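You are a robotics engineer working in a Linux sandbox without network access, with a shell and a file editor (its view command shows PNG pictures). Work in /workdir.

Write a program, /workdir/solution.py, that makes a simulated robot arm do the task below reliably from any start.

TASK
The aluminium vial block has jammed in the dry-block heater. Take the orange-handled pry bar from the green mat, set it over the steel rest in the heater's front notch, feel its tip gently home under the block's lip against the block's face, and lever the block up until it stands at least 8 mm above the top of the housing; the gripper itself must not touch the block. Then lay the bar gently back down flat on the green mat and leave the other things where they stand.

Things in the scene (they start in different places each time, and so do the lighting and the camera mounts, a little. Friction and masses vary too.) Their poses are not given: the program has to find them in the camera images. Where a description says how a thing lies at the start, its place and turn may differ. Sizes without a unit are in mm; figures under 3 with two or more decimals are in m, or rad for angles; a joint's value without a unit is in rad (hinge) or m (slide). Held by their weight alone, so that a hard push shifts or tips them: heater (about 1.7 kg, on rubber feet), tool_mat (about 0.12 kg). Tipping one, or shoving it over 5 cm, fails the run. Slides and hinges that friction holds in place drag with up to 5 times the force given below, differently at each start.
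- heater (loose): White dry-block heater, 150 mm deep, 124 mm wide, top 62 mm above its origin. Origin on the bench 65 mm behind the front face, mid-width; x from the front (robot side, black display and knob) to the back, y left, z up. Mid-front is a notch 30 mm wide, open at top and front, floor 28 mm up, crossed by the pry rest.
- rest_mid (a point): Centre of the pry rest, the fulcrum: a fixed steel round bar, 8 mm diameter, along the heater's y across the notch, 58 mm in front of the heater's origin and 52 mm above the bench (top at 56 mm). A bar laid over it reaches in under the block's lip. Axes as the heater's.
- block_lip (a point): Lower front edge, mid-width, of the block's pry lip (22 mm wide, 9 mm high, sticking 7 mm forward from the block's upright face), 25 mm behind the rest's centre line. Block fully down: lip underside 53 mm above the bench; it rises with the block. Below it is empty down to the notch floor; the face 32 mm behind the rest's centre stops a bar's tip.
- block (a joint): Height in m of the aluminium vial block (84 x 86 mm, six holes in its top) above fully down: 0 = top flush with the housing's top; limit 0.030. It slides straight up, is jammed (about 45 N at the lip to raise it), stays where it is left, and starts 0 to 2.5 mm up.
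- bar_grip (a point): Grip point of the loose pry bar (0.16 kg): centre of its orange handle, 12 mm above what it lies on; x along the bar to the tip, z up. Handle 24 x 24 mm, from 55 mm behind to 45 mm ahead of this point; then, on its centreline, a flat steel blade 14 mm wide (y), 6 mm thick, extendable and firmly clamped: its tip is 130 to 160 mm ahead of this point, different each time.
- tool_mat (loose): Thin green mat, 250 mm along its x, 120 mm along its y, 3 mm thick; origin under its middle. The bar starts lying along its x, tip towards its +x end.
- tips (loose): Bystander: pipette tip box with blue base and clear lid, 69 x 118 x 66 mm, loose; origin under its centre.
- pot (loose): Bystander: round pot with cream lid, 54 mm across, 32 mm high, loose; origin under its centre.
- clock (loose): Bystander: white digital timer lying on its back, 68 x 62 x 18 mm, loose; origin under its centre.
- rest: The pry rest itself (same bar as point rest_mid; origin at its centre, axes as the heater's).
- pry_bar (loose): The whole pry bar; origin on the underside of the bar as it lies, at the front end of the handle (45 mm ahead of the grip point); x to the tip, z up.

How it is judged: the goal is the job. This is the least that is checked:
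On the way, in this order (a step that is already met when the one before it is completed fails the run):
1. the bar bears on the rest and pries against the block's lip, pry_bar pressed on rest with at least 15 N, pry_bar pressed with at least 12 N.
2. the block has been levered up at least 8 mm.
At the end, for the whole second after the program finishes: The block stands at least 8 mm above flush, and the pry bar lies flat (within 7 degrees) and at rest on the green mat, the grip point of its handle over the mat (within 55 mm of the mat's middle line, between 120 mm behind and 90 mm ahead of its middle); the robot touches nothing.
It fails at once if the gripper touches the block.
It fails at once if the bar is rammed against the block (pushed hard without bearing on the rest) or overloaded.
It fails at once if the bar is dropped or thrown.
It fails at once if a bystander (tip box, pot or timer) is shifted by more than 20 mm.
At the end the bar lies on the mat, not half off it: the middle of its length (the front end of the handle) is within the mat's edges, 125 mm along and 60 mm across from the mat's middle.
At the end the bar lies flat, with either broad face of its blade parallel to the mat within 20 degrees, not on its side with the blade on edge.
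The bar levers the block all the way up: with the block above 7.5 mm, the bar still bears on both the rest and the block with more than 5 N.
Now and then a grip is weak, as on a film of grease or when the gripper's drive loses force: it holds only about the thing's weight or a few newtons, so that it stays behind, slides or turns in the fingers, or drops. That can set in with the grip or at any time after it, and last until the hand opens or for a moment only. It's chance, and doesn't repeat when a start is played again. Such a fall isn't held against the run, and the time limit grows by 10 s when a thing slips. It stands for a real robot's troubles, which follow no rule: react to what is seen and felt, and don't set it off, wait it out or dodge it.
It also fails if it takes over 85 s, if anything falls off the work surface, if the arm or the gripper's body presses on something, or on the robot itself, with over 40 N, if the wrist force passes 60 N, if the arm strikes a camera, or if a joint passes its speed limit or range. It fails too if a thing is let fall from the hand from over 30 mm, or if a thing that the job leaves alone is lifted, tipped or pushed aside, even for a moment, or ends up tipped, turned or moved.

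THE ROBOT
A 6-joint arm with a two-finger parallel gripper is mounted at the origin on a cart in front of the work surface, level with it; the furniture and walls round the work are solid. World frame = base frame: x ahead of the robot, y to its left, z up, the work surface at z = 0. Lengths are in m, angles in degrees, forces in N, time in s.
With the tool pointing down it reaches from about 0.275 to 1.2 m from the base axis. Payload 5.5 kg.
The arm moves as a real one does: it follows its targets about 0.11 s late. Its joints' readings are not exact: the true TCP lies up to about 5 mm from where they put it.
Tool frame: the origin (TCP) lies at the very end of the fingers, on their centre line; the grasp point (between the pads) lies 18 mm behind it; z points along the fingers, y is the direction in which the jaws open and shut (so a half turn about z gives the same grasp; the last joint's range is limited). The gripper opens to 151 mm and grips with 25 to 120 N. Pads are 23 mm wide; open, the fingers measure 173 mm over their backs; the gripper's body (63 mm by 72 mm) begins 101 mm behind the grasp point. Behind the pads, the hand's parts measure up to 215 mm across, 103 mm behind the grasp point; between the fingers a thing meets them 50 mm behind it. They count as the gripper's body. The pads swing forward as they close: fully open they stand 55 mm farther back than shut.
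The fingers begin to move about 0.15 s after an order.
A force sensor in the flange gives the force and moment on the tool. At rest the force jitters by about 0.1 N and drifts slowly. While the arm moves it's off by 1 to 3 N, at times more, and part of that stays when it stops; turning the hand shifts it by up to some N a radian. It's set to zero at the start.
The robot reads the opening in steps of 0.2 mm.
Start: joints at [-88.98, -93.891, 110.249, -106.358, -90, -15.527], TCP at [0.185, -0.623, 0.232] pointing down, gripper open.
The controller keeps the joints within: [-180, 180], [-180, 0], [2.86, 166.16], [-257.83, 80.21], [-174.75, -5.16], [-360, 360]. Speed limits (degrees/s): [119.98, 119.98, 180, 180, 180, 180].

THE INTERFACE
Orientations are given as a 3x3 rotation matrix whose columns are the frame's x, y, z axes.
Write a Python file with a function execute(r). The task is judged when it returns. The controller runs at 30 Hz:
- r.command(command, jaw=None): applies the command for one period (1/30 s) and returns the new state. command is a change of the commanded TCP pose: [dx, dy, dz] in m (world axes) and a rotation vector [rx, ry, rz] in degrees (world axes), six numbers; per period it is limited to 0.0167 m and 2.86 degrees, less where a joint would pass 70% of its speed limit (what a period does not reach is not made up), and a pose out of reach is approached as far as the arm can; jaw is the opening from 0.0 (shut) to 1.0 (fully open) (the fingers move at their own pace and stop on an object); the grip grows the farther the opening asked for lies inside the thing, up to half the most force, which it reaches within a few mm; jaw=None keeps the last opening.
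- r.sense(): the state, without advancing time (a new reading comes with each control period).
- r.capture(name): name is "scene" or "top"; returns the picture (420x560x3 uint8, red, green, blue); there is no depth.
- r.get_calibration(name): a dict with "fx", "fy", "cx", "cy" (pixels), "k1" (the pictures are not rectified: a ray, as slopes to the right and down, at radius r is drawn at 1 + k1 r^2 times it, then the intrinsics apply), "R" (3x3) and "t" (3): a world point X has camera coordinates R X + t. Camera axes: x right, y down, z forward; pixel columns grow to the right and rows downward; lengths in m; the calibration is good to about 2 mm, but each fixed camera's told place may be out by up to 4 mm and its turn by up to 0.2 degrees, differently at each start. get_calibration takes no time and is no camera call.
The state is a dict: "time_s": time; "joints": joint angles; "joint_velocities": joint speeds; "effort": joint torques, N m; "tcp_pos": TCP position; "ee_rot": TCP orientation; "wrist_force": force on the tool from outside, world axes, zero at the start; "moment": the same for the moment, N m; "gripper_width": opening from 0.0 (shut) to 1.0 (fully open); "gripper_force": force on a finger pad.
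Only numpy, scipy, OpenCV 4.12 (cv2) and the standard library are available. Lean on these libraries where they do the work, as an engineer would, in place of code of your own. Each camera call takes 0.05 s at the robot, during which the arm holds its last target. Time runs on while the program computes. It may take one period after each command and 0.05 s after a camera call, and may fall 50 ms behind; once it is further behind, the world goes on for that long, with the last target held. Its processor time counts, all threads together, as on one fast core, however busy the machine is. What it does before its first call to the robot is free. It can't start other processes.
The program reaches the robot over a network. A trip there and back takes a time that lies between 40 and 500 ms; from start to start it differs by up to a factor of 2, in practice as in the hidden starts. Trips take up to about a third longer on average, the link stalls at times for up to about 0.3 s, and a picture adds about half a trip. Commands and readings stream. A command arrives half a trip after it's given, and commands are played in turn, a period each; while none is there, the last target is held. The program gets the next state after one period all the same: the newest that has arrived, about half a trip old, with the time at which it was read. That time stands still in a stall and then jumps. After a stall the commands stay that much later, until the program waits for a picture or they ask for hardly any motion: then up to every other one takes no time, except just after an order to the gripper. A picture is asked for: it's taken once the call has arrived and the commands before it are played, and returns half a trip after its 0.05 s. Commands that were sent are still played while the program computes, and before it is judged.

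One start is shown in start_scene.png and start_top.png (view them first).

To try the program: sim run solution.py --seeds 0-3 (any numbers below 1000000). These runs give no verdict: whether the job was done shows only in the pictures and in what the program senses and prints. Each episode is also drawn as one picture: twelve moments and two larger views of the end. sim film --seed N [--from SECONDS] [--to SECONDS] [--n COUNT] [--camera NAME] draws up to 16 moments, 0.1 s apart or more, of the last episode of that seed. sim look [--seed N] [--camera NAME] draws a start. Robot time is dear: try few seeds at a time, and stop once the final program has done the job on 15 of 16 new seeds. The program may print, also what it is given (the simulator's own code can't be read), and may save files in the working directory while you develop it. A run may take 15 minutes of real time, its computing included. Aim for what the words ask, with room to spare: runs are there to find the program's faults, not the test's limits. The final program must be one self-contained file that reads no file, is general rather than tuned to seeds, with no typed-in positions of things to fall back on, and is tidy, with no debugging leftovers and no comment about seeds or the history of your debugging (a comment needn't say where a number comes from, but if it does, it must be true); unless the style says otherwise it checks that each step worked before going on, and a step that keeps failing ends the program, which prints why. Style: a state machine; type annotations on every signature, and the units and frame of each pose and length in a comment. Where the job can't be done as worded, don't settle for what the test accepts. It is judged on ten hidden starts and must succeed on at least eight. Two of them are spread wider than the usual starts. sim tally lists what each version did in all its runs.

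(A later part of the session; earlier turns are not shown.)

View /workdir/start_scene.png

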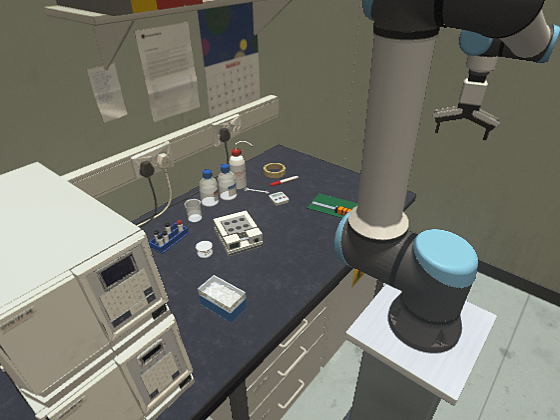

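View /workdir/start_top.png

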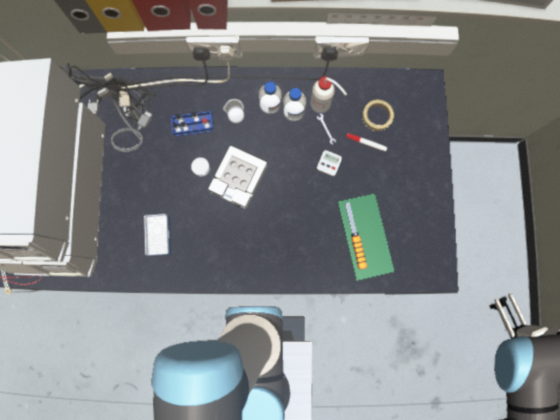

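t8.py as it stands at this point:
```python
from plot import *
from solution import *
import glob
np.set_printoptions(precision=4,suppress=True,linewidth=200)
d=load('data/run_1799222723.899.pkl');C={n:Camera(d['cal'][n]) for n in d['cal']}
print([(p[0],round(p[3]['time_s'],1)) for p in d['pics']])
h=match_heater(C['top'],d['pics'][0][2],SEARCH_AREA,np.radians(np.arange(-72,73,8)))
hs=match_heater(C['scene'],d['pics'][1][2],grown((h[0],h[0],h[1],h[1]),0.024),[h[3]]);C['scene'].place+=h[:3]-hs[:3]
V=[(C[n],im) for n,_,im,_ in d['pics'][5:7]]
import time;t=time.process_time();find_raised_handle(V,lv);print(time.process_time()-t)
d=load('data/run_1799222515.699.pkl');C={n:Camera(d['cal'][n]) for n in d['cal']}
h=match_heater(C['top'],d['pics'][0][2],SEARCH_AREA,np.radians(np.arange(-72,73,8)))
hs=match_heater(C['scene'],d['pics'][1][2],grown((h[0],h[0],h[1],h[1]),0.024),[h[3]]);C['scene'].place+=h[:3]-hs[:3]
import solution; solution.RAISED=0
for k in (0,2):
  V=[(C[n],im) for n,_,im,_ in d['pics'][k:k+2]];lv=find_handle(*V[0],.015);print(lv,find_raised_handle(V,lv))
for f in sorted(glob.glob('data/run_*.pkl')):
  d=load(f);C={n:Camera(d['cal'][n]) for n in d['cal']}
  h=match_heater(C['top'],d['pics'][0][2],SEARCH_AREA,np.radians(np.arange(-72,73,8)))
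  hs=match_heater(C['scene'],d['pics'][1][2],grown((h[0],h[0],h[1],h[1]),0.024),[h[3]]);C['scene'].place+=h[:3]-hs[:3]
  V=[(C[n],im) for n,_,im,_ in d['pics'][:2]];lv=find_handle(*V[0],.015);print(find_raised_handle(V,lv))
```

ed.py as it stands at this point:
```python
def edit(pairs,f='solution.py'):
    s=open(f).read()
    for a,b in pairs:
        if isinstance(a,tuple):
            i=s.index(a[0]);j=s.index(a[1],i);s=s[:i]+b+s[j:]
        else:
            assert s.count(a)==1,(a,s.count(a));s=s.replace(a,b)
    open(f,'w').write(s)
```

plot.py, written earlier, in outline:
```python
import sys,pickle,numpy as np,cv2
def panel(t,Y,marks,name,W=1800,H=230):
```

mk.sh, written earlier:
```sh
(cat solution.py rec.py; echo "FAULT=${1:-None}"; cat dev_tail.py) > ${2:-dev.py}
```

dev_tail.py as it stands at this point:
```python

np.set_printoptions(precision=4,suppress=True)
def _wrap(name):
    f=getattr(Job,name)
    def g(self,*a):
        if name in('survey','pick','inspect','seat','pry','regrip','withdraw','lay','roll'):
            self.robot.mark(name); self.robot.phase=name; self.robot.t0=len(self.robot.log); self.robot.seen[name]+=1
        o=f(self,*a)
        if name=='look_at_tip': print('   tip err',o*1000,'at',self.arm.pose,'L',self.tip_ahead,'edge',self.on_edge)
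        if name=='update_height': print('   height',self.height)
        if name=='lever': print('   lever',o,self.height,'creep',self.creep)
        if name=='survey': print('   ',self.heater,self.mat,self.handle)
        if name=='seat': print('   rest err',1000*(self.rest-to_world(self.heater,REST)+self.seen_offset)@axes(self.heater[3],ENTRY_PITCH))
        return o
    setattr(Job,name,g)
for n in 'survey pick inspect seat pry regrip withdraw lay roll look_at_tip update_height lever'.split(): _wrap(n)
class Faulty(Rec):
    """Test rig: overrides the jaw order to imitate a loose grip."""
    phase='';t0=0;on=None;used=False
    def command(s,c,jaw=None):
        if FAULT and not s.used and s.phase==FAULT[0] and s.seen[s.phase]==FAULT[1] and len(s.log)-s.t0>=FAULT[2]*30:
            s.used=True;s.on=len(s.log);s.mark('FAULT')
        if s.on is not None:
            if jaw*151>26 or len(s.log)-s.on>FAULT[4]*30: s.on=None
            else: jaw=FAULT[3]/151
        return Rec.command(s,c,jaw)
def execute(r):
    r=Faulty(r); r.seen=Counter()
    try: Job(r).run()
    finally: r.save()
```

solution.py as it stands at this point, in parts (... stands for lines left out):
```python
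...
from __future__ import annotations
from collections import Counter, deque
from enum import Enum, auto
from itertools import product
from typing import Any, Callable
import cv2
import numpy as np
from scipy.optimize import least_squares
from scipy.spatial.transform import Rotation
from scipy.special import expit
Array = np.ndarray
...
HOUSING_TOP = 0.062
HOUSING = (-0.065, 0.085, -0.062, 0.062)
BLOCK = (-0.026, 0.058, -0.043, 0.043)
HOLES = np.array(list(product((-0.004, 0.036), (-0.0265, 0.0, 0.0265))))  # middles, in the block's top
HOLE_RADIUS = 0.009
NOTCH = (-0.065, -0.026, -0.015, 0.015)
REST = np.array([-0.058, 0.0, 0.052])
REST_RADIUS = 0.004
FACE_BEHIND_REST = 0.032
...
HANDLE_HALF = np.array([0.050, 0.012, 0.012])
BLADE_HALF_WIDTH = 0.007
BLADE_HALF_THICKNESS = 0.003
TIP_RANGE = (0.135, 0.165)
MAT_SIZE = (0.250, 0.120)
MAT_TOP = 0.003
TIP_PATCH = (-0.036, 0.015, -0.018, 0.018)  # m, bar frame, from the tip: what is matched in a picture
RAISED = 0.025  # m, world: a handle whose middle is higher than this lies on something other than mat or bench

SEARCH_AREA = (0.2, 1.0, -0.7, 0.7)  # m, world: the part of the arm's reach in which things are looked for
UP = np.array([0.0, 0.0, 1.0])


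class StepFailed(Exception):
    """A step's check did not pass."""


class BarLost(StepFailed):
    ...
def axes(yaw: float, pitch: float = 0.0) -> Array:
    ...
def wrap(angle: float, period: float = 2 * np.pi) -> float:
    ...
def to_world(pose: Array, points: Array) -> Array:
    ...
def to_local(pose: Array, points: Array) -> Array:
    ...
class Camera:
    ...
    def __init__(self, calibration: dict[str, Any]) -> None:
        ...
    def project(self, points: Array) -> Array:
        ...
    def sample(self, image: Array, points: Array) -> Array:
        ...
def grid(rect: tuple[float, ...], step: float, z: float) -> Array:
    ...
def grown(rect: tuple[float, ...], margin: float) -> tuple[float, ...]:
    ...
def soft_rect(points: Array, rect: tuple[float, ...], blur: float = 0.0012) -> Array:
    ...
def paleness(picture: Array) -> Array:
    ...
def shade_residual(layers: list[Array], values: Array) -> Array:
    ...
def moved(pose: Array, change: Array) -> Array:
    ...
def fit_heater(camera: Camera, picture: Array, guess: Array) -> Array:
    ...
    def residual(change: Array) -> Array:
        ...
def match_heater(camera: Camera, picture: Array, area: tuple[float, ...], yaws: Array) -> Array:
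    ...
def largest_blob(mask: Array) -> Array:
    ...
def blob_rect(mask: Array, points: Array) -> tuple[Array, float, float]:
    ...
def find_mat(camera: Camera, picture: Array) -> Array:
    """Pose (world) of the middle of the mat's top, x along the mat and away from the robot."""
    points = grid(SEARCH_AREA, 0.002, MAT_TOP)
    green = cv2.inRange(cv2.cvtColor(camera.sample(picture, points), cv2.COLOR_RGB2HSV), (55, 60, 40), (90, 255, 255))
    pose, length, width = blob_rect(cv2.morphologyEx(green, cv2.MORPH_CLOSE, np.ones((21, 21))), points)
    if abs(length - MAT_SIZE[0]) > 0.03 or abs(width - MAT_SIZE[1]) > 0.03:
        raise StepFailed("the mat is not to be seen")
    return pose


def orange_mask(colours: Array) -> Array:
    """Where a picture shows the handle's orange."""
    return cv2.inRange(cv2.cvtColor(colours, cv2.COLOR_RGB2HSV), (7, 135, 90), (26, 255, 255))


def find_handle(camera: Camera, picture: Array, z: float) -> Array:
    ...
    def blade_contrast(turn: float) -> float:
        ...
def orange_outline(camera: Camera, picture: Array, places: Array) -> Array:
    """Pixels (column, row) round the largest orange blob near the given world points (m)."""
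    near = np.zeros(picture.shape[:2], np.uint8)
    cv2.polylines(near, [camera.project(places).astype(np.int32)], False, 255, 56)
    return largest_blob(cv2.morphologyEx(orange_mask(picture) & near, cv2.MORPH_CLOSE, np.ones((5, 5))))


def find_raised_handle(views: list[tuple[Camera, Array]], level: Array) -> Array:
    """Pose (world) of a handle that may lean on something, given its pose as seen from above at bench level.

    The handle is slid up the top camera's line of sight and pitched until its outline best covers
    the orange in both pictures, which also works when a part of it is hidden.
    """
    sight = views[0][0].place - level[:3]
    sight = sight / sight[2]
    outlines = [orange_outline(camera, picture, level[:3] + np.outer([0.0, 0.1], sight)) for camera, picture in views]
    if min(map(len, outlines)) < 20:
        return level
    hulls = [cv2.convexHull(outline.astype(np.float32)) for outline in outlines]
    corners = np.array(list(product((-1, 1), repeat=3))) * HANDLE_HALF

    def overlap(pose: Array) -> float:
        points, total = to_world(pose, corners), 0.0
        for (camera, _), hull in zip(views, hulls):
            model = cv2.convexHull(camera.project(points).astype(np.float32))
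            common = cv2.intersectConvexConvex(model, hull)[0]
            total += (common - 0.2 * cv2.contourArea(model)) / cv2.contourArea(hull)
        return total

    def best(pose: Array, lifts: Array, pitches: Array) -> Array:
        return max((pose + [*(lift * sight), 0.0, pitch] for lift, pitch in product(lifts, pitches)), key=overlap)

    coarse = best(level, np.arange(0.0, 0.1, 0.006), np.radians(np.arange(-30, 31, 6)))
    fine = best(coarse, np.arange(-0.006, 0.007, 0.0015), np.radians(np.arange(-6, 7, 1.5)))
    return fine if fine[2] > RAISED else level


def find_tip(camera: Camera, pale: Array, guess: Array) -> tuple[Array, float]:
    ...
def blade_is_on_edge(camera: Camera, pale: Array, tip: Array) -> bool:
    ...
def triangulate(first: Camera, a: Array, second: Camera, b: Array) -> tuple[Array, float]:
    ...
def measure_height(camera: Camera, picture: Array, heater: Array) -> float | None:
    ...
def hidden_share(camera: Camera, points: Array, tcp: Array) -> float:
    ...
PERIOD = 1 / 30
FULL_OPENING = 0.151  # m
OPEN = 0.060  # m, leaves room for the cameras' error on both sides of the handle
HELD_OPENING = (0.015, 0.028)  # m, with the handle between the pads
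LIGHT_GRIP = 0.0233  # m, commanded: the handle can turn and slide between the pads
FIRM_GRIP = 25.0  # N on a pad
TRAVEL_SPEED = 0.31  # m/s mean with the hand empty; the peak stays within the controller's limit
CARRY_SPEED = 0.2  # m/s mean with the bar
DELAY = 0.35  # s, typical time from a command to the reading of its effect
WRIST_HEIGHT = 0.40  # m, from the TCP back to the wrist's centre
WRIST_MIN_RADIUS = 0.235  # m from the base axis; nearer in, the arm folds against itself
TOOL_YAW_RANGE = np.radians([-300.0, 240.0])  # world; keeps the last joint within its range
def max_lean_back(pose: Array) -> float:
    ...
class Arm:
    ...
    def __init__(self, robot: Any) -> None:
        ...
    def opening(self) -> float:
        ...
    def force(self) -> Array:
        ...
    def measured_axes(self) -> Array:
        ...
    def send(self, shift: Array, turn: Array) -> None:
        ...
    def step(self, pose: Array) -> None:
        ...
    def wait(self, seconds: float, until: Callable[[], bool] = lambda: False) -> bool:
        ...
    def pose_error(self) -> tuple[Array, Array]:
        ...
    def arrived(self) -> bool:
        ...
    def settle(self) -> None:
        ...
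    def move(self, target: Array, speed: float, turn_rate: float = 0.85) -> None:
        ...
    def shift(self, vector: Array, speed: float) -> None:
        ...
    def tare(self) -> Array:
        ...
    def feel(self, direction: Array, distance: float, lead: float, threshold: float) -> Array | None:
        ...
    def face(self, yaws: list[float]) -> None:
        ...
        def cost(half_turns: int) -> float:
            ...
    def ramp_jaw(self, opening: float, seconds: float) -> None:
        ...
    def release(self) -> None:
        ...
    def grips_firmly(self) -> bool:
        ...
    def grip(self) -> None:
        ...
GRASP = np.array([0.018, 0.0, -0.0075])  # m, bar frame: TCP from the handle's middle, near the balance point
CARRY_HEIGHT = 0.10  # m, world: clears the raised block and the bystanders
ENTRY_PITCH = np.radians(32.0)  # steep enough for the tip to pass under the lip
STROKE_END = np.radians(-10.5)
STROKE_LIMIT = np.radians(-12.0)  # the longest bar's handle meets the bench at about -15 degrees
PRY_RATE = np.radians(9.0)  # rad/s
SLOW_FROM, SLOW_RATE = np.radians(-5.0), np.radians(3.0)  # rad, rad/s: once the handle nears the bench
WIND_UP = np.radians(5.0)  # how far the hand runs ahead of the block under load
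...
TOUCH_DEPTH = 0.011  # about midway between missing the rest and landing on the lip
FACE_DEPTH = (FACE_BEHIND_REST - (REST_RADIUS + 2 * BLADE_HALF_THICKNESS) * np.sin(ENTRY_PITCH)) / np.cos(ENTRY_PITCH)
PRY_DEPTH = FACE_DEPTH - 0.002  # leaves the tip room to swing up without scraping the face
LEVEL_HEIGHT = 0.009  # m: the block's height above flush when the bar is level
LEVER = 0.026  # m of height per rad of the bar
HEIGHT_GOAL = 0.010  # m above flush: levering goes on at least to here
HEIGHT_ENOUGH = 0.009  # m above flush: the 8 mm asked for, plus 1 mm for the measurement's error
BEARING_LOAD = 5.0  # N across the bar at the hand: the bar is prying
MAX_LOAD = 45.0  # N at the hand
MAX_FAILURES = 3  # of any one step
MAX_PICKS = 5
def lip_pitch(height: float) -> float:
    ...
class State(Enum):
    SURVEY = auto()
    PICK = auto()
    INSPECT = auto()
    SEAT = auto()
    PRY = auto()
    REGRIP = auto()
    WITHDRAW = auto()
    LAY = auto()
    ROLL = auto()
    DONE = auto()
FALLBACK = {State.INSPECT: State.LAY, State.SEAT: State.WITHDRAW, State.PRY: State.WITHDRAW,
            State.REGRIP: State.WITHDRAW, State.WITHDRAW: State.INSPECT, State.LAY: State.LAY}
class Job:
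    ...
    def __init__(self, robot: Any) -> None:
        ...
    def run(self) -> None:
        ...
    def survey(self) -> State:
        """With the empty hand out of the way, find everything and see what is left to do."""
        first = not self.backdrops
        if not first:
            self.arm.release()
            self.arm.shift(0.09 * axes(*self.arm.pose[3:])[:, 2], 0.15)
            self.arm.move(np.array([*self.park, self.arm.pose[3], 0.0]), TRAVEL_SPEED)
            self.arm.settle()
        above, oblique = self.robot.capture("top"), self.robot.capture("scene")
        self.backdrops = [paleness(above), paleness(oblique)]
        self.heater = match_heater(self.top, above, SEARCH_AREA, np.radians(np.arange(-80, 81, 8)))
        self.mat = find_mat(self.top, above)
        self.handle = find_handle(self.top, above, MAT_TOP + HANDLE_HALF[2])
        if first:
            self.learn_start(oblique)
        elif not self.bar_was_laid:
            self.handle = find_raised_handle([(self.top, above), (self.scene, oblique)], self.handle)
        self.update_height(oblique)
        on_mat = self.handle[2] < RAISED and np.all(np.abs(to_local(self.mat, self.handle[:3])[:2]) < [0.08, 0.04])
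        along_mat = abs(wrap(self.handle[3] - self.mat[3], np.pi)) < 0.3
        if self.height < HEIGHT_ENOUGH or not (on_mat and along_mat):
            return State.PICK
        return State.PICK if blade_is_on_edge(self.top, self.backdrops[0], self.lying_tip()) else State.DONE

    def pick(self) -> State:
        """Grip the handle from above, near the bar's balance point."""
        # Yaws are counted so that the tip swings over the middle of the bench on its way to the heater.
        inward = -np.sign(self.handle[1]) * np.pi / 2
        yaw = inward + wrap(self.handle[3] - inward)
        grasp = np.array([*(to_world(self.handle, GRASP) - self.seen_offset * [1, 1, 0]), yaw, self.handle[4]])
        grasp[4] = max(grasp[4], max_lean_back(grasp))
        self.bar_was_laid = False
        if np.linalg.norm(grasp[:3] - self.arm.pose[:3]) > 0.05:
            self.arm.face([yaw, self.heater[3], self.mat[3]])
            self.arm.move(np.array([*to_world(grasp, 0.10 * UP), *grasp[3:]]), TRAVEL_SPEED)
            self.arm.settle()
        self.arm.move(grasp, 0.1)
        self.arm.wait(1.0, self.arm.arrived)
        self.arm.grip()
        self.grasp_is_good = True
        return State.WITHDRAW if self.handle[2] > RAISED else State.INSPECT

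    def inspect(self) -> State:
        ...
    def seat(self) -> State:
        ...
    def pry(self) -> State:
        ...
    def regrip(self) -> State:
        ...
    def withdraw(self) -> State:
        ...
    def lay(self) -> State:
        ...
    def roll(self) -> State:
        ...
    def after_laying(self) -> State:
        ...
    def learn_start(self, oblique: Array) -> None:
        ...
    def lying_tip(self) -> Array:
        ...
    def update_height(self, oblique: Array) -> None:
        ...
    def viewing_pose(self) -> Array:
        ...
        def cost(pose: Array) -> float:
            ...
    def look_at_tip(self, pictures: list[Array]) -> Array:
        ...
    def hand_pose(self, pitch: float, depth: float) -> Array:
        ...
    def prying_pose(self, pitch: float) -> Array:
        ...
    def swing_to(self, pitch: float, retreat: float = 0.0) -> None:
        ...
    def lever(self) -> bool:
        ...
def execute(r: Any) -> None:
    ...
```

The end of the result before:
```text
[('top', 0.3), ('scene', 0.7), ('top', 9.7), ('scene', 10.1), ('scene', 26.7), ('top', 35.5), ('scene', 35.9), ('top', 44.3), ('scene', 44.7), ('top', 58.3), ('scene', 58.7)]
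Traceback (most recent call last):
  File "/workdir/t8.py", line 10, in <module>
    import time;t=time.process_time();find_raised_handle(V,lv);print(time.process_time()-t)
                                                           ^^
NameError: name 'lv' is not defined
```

```bash
cd /workdir; sed -i '10i lv=find_handle(*V[0],.015);print(lv,find_raised_handle(V,lv))' t8.py; python3 t8.py
```

```text
[('top', 0.3), ('scene', 0.7), ('top', 9.7), ('scene', 10.1), ('scene', 26.7), ('top', 35.5), ('scene', 35.9), ('top', 44.3), ('scene', 44.7), ('top', 58.3), ('scene', 58.7)]
[ 0.355  -0.084   0.015   0.0711  0.    ] [ 0.3549 -0.0834  0.0405  0.0711 -0.0524]
0.01662839000000016
[0.5472 0.2567 0.015  3.1069 0.    ] [ 0.5465  0.2558  0.0195  3.1069 -0.0785]
[0.5278 0.1934 0.015  3.8186 0.    ] [0.5274 0.1928 0.018  3.8186 0.1571]
[ 0.5134 -0.3081  0.012   0.6648 -0.0524]
[ 0.4873 -0.3165  0.015   0.1651  0.0785]
[ 0.5666  0.1966  0.0165  3.3067 -0.0785]
[ 0.4909  0.3609  0.0165  3.1315 -0.1047]
[ 0.5287  0.2373  0.021   3.4558 -0.0785]
[ 0.6177  0.2723  0.018   2.8841 -0.1571]
[ 0.4909  0.3609  0.0165  3.1315 -0.1047]
[ 0.5287  0.2373  0.021   3.4558 -0.0785]
[ 0.6177  0.2723  0.018   2.8841 -0.1571]
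[ 0.4909  0.3609  0.0165  3.1315 -0.1047]
[ 0.451  -0.3528  0.0165  2.728  -0.1047]
[ 0.5966  0.3319  0.0165  3.7851 -0.1047]
[ 0.538  -0.2538  0.015   3.433   0.    ]
[ 0.5465  0.2558  0.0195  3.1069 -0.0785]
[ 0.4774  0.3677  0.018   3.1065 -0.1047]
[ 0.4881 -0.3422  0.018  -0.1714  0.0785]
[ 0.4533 -0.2118  0.0165 -0.6898  0.0524]
```

```bash
cd /workdir; python3 - <<'E'
from ed import edit
edit([("    hulls = [cv2.convexHull(outline.astype(np.float32)) for outline in outlines]\n",
"""    pixel = np.array([[-0.5, -0.5], [-0.5, 0.5], [0.5, -0.5], [0.5, 0.5]], np.float32)
    hulls = [cv2.convexHull((outline[:, None] + pixel).reshape(-1, 2).astype(np.float32)) for outline in outlines]
""")])
E
python3 t8.py | cut -c1-100; sed -i 's/(7, 135, 90)/(7, 135, 60)/' solution.py; python3 t8.py | cut -c1-100
```

```text
[('top', 0.3), ('scene', 0.7), ('top', 9.7), ('scene', 10.1), ('scene', 26.7), ('top', 35.5), ('scen
[ 0.355  -0.084   0.015   0.0711  0.    ] [ 0.3549 -0.0834  0.039   0.0711 -0.1571]
0.01563336000000004
[0.5472 0.2567 0.015  3.1069 0.    ] [0.5465 0.2558 0.0195 3.1069 0.    ]
[0.5278 0.1934 0.015  3.8186 0.    ] [0.5274 0.1928 0.018  3.8186 0.0524]
[ 0.5131 -0.3075  0.015   0.6648 -0.0262]
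[ 0.4873 -0.3165  0.015   0.1651  0.    ]
[0.5666 0.1966 0.0165 3.3067 0.    ]
[0.4909 0.3609 0.0165 3.1315 0.    ]
[0.5287 0.2373 0.021  3.4558 0.    ]
[ 0.6177  0.2723  0.018   2.8841 -0.0262]
[0.4909 0.3609 0.0165 3.1315 0.    ]
[0.5287 0.2373 0.021  3.4558 0.    ]
[ 0.6177  0.2723  0.018   2.8841 -0.0262]
[0.4909 0.3609 0.0165 3.1315 0.    ]
[ 0.4509 -0.3525  0.018   2.728  -0.0262]
[ 0.5964  0.3315  0.018   3.7851 -0.0524]
[ 0.5376 -0.2534  0.018   3.433  -0.0262]
[0.5465 0.2558 0.0195 3.1069 0.    ]
[0.4774 0.3677 0.018  3.1065 0.    ]
[ 0.4881 -0.3422  0.018  -0.1714  0.0262]
[ 0.4531 -0.2114  0.0195 -0.6898 -0.0524]
[('top', 0.3), ('scene', 0.7), ('top', 9.7), ('scene', 10.1), ('scene', 26.7), ('top', 35.5), ('scen
[ 0.355  -0.084   0.015   0.0711  0.    ] [ 0.3549 -0.0834  0.039   0.0711 -0.1571]
0.014588699999999788
[0.5472 0.2567 0.015  3.1069 0.    ] [0.5465 0.2558 0.0195 3.1069 0.    ]
[0.5278 0.1934 0.015  3.8186 0.    ] [0.5276 0.1931 0.0165 3.8186 0.0524]
[ 0.5131 -0.3075  0.015   0.6648 -0.0262]
[ 0.4873 -0.3165  0.015   0.1651  0.    ]
[0.5666 0.1966 0.0165 3.3067 0.    ]
[0.4909 0.3609 0.0165 3.1315 0.    ]
[0.5287 0.2373 0.021  3.4558 0.    ]
[ 0.6177  0.2723  0.018   2.8841 -0.0524]
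[0.4909 0.3609 0.0165 3.1315 0.    ]
[0.5287 0.2373 0.021  3.4558 0.    ]
[ 0.6177  0.2723  0.018   2.8841 -0.0524]
[0.4909 0.3609 0.0165 3.1315 0.    ]
[ 0.4509 -0.3525  0.018   2.728  -0.0262]
[ 0.5964  0.3315  0.018   3.7851 -0.0524]
[ 0.5376 -0.2534  0.018   3.433  -0.0262]
[0.5465 0.2558 0.0195 3.1069 0.    ]
[0.4774 0.3677 0.018  3.1065 0.    ]
[ 0.4881 -0.3422  0.018  -0.1714  0.0262]
[ 0.4532 -0.2116  0.018  -0.6898 -0.0262]
```

```bash
cd /workdir; sed -i 's/(7, 135, 60)/(7, 135, 90)/' solution.py; python3 - <<'E'
from ed import edit
edit([(("RAISED = ","\nSEARCH_AREA"),""),
("def find_raised_handle",'''def is_raised(handle: Array) -> bool:
    """Whether a handle at this pose (world) rests on something other than the mat or the bench alone."""
    return bool(handle[2] > 0.027 or abs(handle[4]) > np.radians(10.0))


def find_raised_handle'''),
("fine if fine[2] > RAISED else","fine if is_raised(fine) else"),
("on_mat = self.handle[2] < RAISED and np.all","on_mat = not is_raised(self.handle) and np.all"),
("if self.handle[2] > RAISED else","if is_raised(self.handle) else")])
edit([("        return Rec.command(s,c,jaw)","        st=Rec.command(s,c,jaw)\n        return dict(st,gripper_force=61.) if s.on is not None else st")],'dev_tail.py')
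E
sh mk.sh "('inspect',1,2.0,25.9,0.5)" fa.py
sh mk.sh "('pry',1,3.0,23.92,99)" fb.py
sh mk.sh "('seat',1,3.5,25.9,0.8)" fc.py
sh mk.sh "('withdraw',1,0.0,25.9,1.8)" fd.py
sim run fa.py --seeds 9-9 > a.txt; sim run fb.py --seeds 13-13 > b.txt; sim run fc.py --seeds 14-14 >c.txt; sim run fd.py --seeds 15-15 > d.txt; cat a.txt b.txt c.txt d.txt
```

```text
seed 9: stopped at 35.89 s: the force at the wrist passed 60 N (35.89 s, 0.57 s of it while the program computed)
  peaks (forces smoothed over 0.04 s; joint_speed as a share of its limit): {'wrist_N': 69.73, 'joint_speed': 0.45}
  printed:
    0.0 survey
       height 0.0013000000000000002
        [ 0.569  -0.0899  0.     -0.3491  0.    ] [0.484  0.2687 0.003  0.1848 0.    ] [0.5472 0.2567 0.015  3.1069 0.    ]
    0.8 pick
    7.3 inspect
    9.2 FAULT
    10.2 s: INSPECT failed: the bar slipped out of the fingers
    10.2 survey
       height 0.0013000000000000002
        [ 0.569  -0.0899  0.     -0.3491  0.    ] [0.4845 0.2687 0.003  0.1853 0.    ] [0.5291 0.1927 0.015  3.8136 0.    ]
    16.4 pick
    22.8 inspect
       height 0.0013000000000000002
       tip err [ 6.484   5.3449 -5.5606] at [ 0.3536  0.1462  0.1    -0.25    0.    ] L 0.15450000000000003 edge True
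    27.4 lay
    33.0 roll
    35.5 pick
    /workdir/data/run_1799222977.478.pkl
seed 9 drawn, picture: /workdir/pics/film_22_9.png
1 run
seed 13: stopped at 85.00 s: out of time (85.0 s, 0.29 s of it while the program computed)
  peaks (forces smoothed over 0.04 s; joint_speed as a share of its limit): {'wrist_N': 18.17, 'joint_speed': 0.48}
  printed:
    0.0 survey
       height 0.00030000000000000014
        [0.7007 0.094  0.     0.1578 0.    ] [ 0.5594  0.2785  0.003  -0.2965  0.    ] [ 0.5718  0.2935  0.015  -0.1353  0.    ]
    1.0 pick
    7.8 inspect
       height 0.00030000000000000014
       tip err [ 1.6601  5.4297 -1.1865] at [0.3842 0.1364 0.1    0.1578 0.    ] L 0.13949999999999999 edge False
    11.6 seat
       rest err [-0.5311 -0.     -3.9506]
    21.4 pry
    24.4 FAULT
       lever True 0.011182831776275616 creep 0.001
       height 0.011182831776275616
    28.9 withdraw
    29.7 inspect
       height 0.0048000000000000004
       tip err [-2.9805  4.5224 -0.1487] at [0.3842 0.1364 0.1    0.1578 0.    ] L 0.13949999999999999 edge False
    32.4 seat
    39.4 s: SEAT failed: the blade did not meet the rest
    39.4 withdraw
    40.1 inspect
       height 0.0048000000000000004
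       tip err [-3.4265  4.7583  3.2457] at [0.3842 0.1364 0.1    0.1578 0.    ] L 0.13949999999999999 edge False
    43.1 lay
    51.0 pick
    52.9 inspect
       height 0.0048000000000000004
       tip err [-2.8438  9.9342 -1.1883] at [0.3842 0.1364 0.1    0.1578 0.    ] L 0.13949999999999999 edge False
    56.2 seat
    63.2 s: SEAT failed: the blade did not meet the rest
    63.2 withdraw
    64.0 inspect
       height 0.0048000000000000004
       tip err [-2.8438  9.9342 -1.1883] at [0.3842 0.1364 0.1    0.1578 0.    ] L 0.13949999999999999 edge False
    67.0 lay
    72.8 pick
    74.6 inspect
       height 0.0048000000000000004
       tip err [-0.5716 11.4591 -1.3393] at [0.3842 0.1364 0.1    0.1578 0.    ] L 0.13949999999999999 edge False
    77.9 seat
    /workdir/data/run_1799223052.353.pkl
seed 13 drawn, picture: /workdir/pics/film_23_13.png
1 run
seed 14: ran (70.78 s, 0.86 s of it while the program computed)
  peaks (forces smoothed over 0.04 s; joint_speed as a share of its limit): {'wrist_N': 16.73, 'joint_speed': 0.44}
  printed:
    0.0 survey
       height -0.00019999999999999987
        [ 0.7042 -0.0618  0.      0.2327  0.    ] [ 0.4434 -0.2273  0.003   0.1338  0.    ] [ 0.4902 -0.208   0.015   3.2413  0.    ]
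    0.8 pick
    5.6 inspect
       height -0.00019999999999999987
       tip err [-1.2218  8.8469 -2.4963] at [ 0.3594 -0.1341  0.1     0.2327  0.    ] L 0.16200000000000006 edge False
    11.1 seat
    14.5 FAULT
    15.8 s: SEAT failed: the bar slipped out of the fingers
    15.8 survey
       height -0.00019999999999999987
        [ 0.7041 -0.0618  0.      0.2332  0.    ] [ 0.4439 -0.2274  0.003   0.1319  0.    ] [ 0.5291 -0.1039  0.1005  0.2663  0.288 ]
    21.1 pick
    26.3 withdraw
    27.1 inspect
       height -0.00019999999999999987
       tip err [-0.6967  6.2953 -7.2095] at [ 0.3594 -0.1341  0.1     0.2332  0.    ] L 0.16200000000000006 edge False
    29.5 s: INSPECT failed: the grip is weak or the bar has shifted in it
    29.5 lay
    36.0 pick
    37.7 inspect
       height -0.00019999999999999987
       tip err [-2.0093  5.1105 -2.1718] at [ 0.3594 -0.1341  0.1     0.2332  0.    ] L 0.16200000000000006 edge False
    40.3 seat
       rest err [ 1.2235  0.     -1.8018]
    49.8 pry
       lever True 0.011393328788685719 creep -0.0001294792127128896
       height 0.0123
    57.2 withdraw
    57.9 inspect
       height 0.011800000000000001
       tip err [-2.0093  5.1105 -2.1718] at [ 0.3594 -0.1341  0.1     0.2332  0.    ] L 0.16200000000000006 edge False
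    60.3 lay
    65.8 survey
       height 0.011800000000000001
        [ 0.7041 -0.0618  0.      0.2325  0.    ] [ 0.4439 -0.2274  0.003   0.1326  0.    ] [ 0.3972 -0.2295  0.015   0.073   0.    ]
    Done: the block stands 11.8 mm above flush and the bar lies on the mat.
    /workdir/data/run_1799223111.952.pkl
seed 14 drawn, picture: /workdir/pics/film_24_14.png
1 run
seed 15: ran (66.63 s, 0.89 s of it while the program computed)
  peaks (forces smoothed over 0.04 s; joint_speed as a share of its limit): {'wrist_N': 12.38, 'joint_speed': 0.42}
  printed:
    0.0 survey
       height 0.0018000000000000002
        [ 0.5641 -0.0215  0.     -0.2294  0.    ] [ 0.5125  0.3481  0.003  -0.1727  0.    ] [ 0.4634  0.361   0.015  -0.3675  0.    ]
    1.2 pick
    8.7 inspect
       height 0.0018000000000000002
       tip err [ 2.2879  3.8387 -0.4873] at [ 0.3621  0.1706  0.1    -0.2294  0.    ] L 0.14775000000000005 edge False
    12.5 seat
       rest err [-1.508  -0.      0.7303]
    22.9 pry
       lever True 0.011266618983052612 creep -0.00048264473980995533
       height 0.011300000000000001
    30.5 withdraw
    30.5 FAULT
    31.3 inspect
    34.0 s: INSPECT failed: the bar slipped out of the fingers
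    34.0 survey
       height 0.011300000000000001
        [ 0.5639 -0.0215  0.     -0.2294  0.    ] [ 0.513   0.3483  0.003  -0.1722  0.    ] [ 0.389   0.0208  0.045  -0.2141 -0.1571]
    41.1 pick
    47.2 withdraw
    48.0 inspect
       height 0.011300000000000001
       tip err [ 1.2229  2.6136 -6.1781] at [ 0.3621  0.1706  0.1    -0.2294  0.    ] L 0.14775000000000005 edge False
    51.1 lay
    58.7 survey
       height 0.011300000000000001
        [ 0.5638 -0.0215  0.     -0.2291  0.    ] [ 0.5132  0.3481  0.003  -0.1737  0.    ] [ 0.4646  0.3579  0.015  -0.1739  0.    ]
    Done: the block stands 11.3 mm above flush and the bar lies on the mat.
    /workdir/data/run_1799223164.176.pkl
seed 15 drawn, picture: /workdir/pics/film_25_15.png
1 run
```

```bash
cd /workdir; python3 plot.py 20 66 data/run_1799222977.478.pkl data/run_1799223052.353.pkl;  sim film --seed 9 --from 32.8 --to 35.9 --n 9; sim film --seed 13 --from 23 --to 39 --n 9
```

View /workdir/z.png

View /workdir/pics/part_3_9.png

View /workdir/pics/part_4_13.png

```text
picture: /workdir/pics/part_3_9.png
picture: /workdir/pics/part_4_13.png
```

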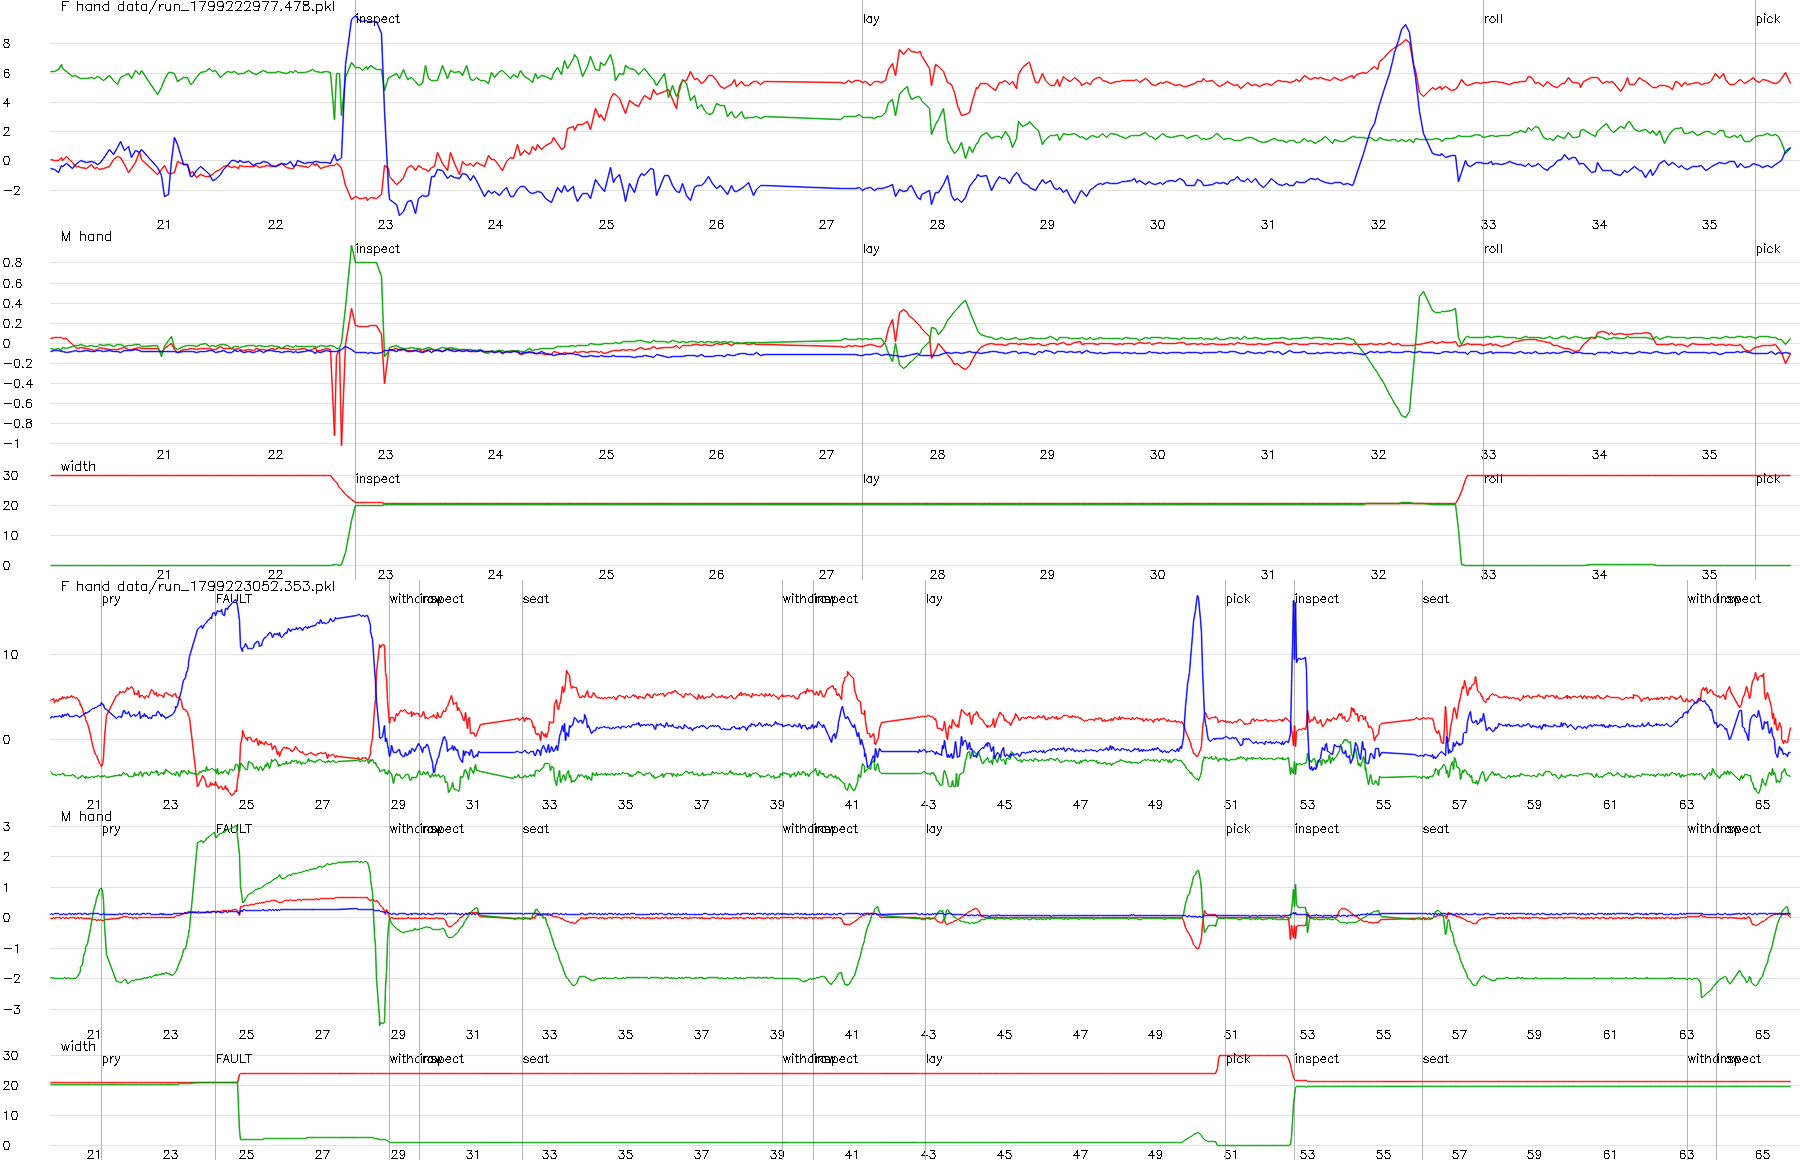

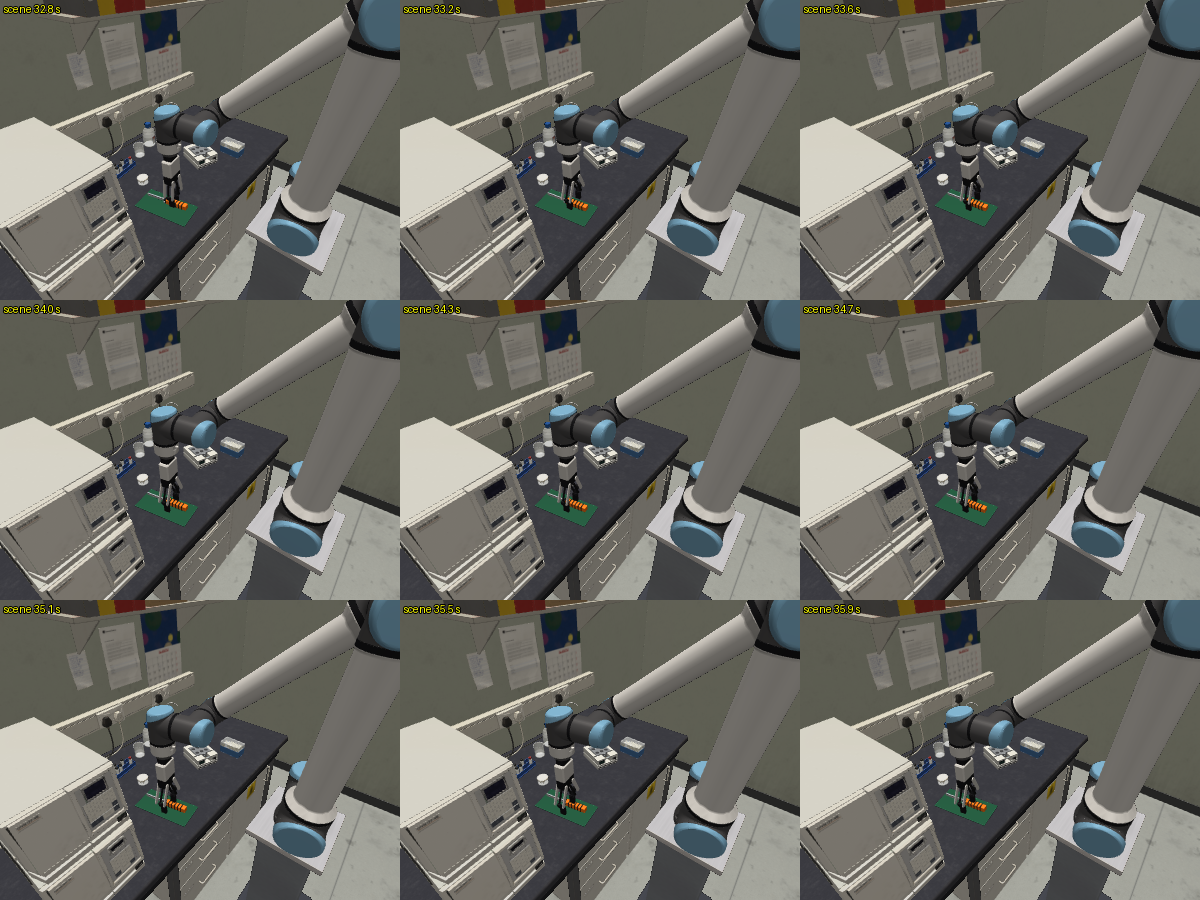

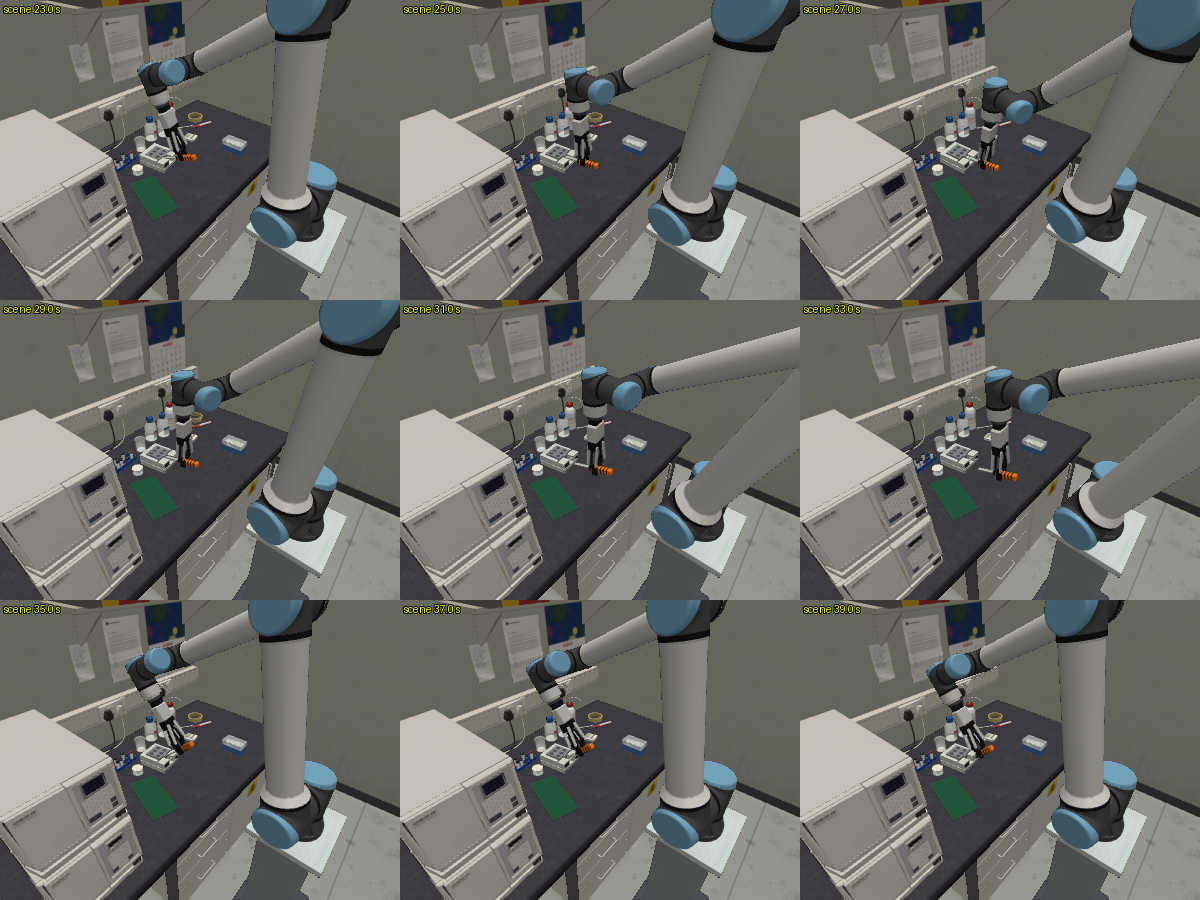

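```bash
cd /workdir; cat > t9.py <<'E'
from plot import *
from solution import *
import glob
np.set_printoptions(precision=2,suppress=True,linewidth=200)
d=load('data/run_1799223052.353.pkl');c=Camera(d['cal']['scene']);h=np.array([0.7007,0.094,0,.1578,0]);u=c.project(to_world(h,[-.04,0,.05])).astype(int)
P=[p[2] for p in d['pics'] if p[0]=='scene']
cv2.imwrite('z2.png',np.hstack([cv2.resize(im[u[1]-40:u[1]+40,u[0]-50:u[0]+50],None,fx=4.8,fy=4.8,interpolation=cv2.INTER_CUBIC) for im in P[1:4]])[...,::-1])
t=Camera(d['cal']['top'])
for p in d['pics']:
    if p[0]=='top': print(1000*(match_heater(t,p[2],(.66,.74,.05,.13),[.158])-h))
# external moment about the heater's front bottom edge while levering
for f in sorted(glob.glob('data/run_*.pkl')):
    d=load(f);mk={}
    for i,m in d['marks']: mk.setdefault(m,i)
    if 'pry' not in mk: continue
    i0=mk['pry']+14;R=d['R'][i0];s=np.sign(R[2,0])*-1;x=R[:,0]*s;yaw=np.arctan2(x[1],x[0]);A=axes(yaw)
    th=-np.arcsin(d['R'][:,2,0]*s);il=[p[1] for p in d['pics'] if p[0]=='scene'][1]
    F0,F1,M0,M1=d['F'][il-1],d['F'][i0],d['M'][il-1],d['M'][i0];o=[]
    for a in (8,0,-7):
        i=i0+np.argmax(th[i0:]<np.radians(a));k=slice(i-3,i+3);w=np.sin(th[i])/np.sin(th[i0])
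        F=(d['F'][k].mean(0)-F0-(F1-F0)*w)@A; M=(d['M'][k].mean(0)-M0-(M1-M0)*w)@A
        o+=[F[0],F[2],M[1]]
    print(f[-12:],np.array(o))
E
python3 t9.py
```

View /workdir/z2.png

```text
[-0.16  0.01  0.   -0.05  0.  ]
[-0.16  0.01  0.    0.09  0.  ]
[-3.44 -1.09  0.   -1.39  0.  ]
[-3.45 -1.09  0.   -1.49  0.  ]
[-3.45 -1.08  0.   -1.32  0.  ]
[-3.44 -1.07  0.   -1.5   0.  ]
[-3.44 -1.08  0.   -1.46  0.  ]
1505.308.pkl [ -9.56  20.67   4.47 -13.89  22.42   4.63 -13.22  22.28   3.2 ]
1505.518.pkl [ -7.47  15.26   3.66 -11.68  16.23   4.24 -12.9   16.23   3.83]
1991.409.pkl [-5.52 11.    2.95 -7.46 10.71  3.06 -7.55  9.92  2.61]
2152.752.pkl [-5.83 13.24  3.02 -7.22 13.78  2.78 -7.97 14.88  2.48]
2164.297.pkl [-4.6  10.69  2.78 -5.45 11.11  2.52 -6.75 10.99  2.51]
2174.274.pkl [-5.02  9.77  2.79 -6.57 10.19  3.04 -7.48  9.29  2.92]
2331.890.pkl [-7.63 16.07  3.53 -8.55 16.27  2.91 -9.17 17.33  2.35]
2384.568.pkl [-5.88 13.52  3.21 -8.82 13.64  3.49 -7.75 13.47  2.45]
2387.303.pkl [-6.15 14.52  3.18 -6.03 14.56  2.47 -6.8  15.34  2.19]
2396.633.pkl [-6.51 12.37  3.03 -7.18 12.44  2.72 -7.38 12.52  2.28]
2591.104.pkl [-6.93 14.75  3.57 -5.22 15.06  1.89 -7.55 17.64  1.9 ]
2659.246.pkl [-3.86  7.17  2.41 -5.18  6.32  2.57 -5.98  5.66  2.55]
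2723.899.pkl [-5.12  9.67  2.6  -5.77  9.08  2.49 -6.54  8.28  2.42]
3052.353.pkl [-6.68 17.1   3.32 -2.35 12.84  0.87 -4.2  14.53  0.94]
3111.952.pkl [-6.33 12.75  3.   -6.59 12.21  2.49 -8.1  13.34  2.54]
3164.176.pkl [-4.16  8.82  2.35 -5.24  8.51  2.54 -6.64  8.24  2.67]
```

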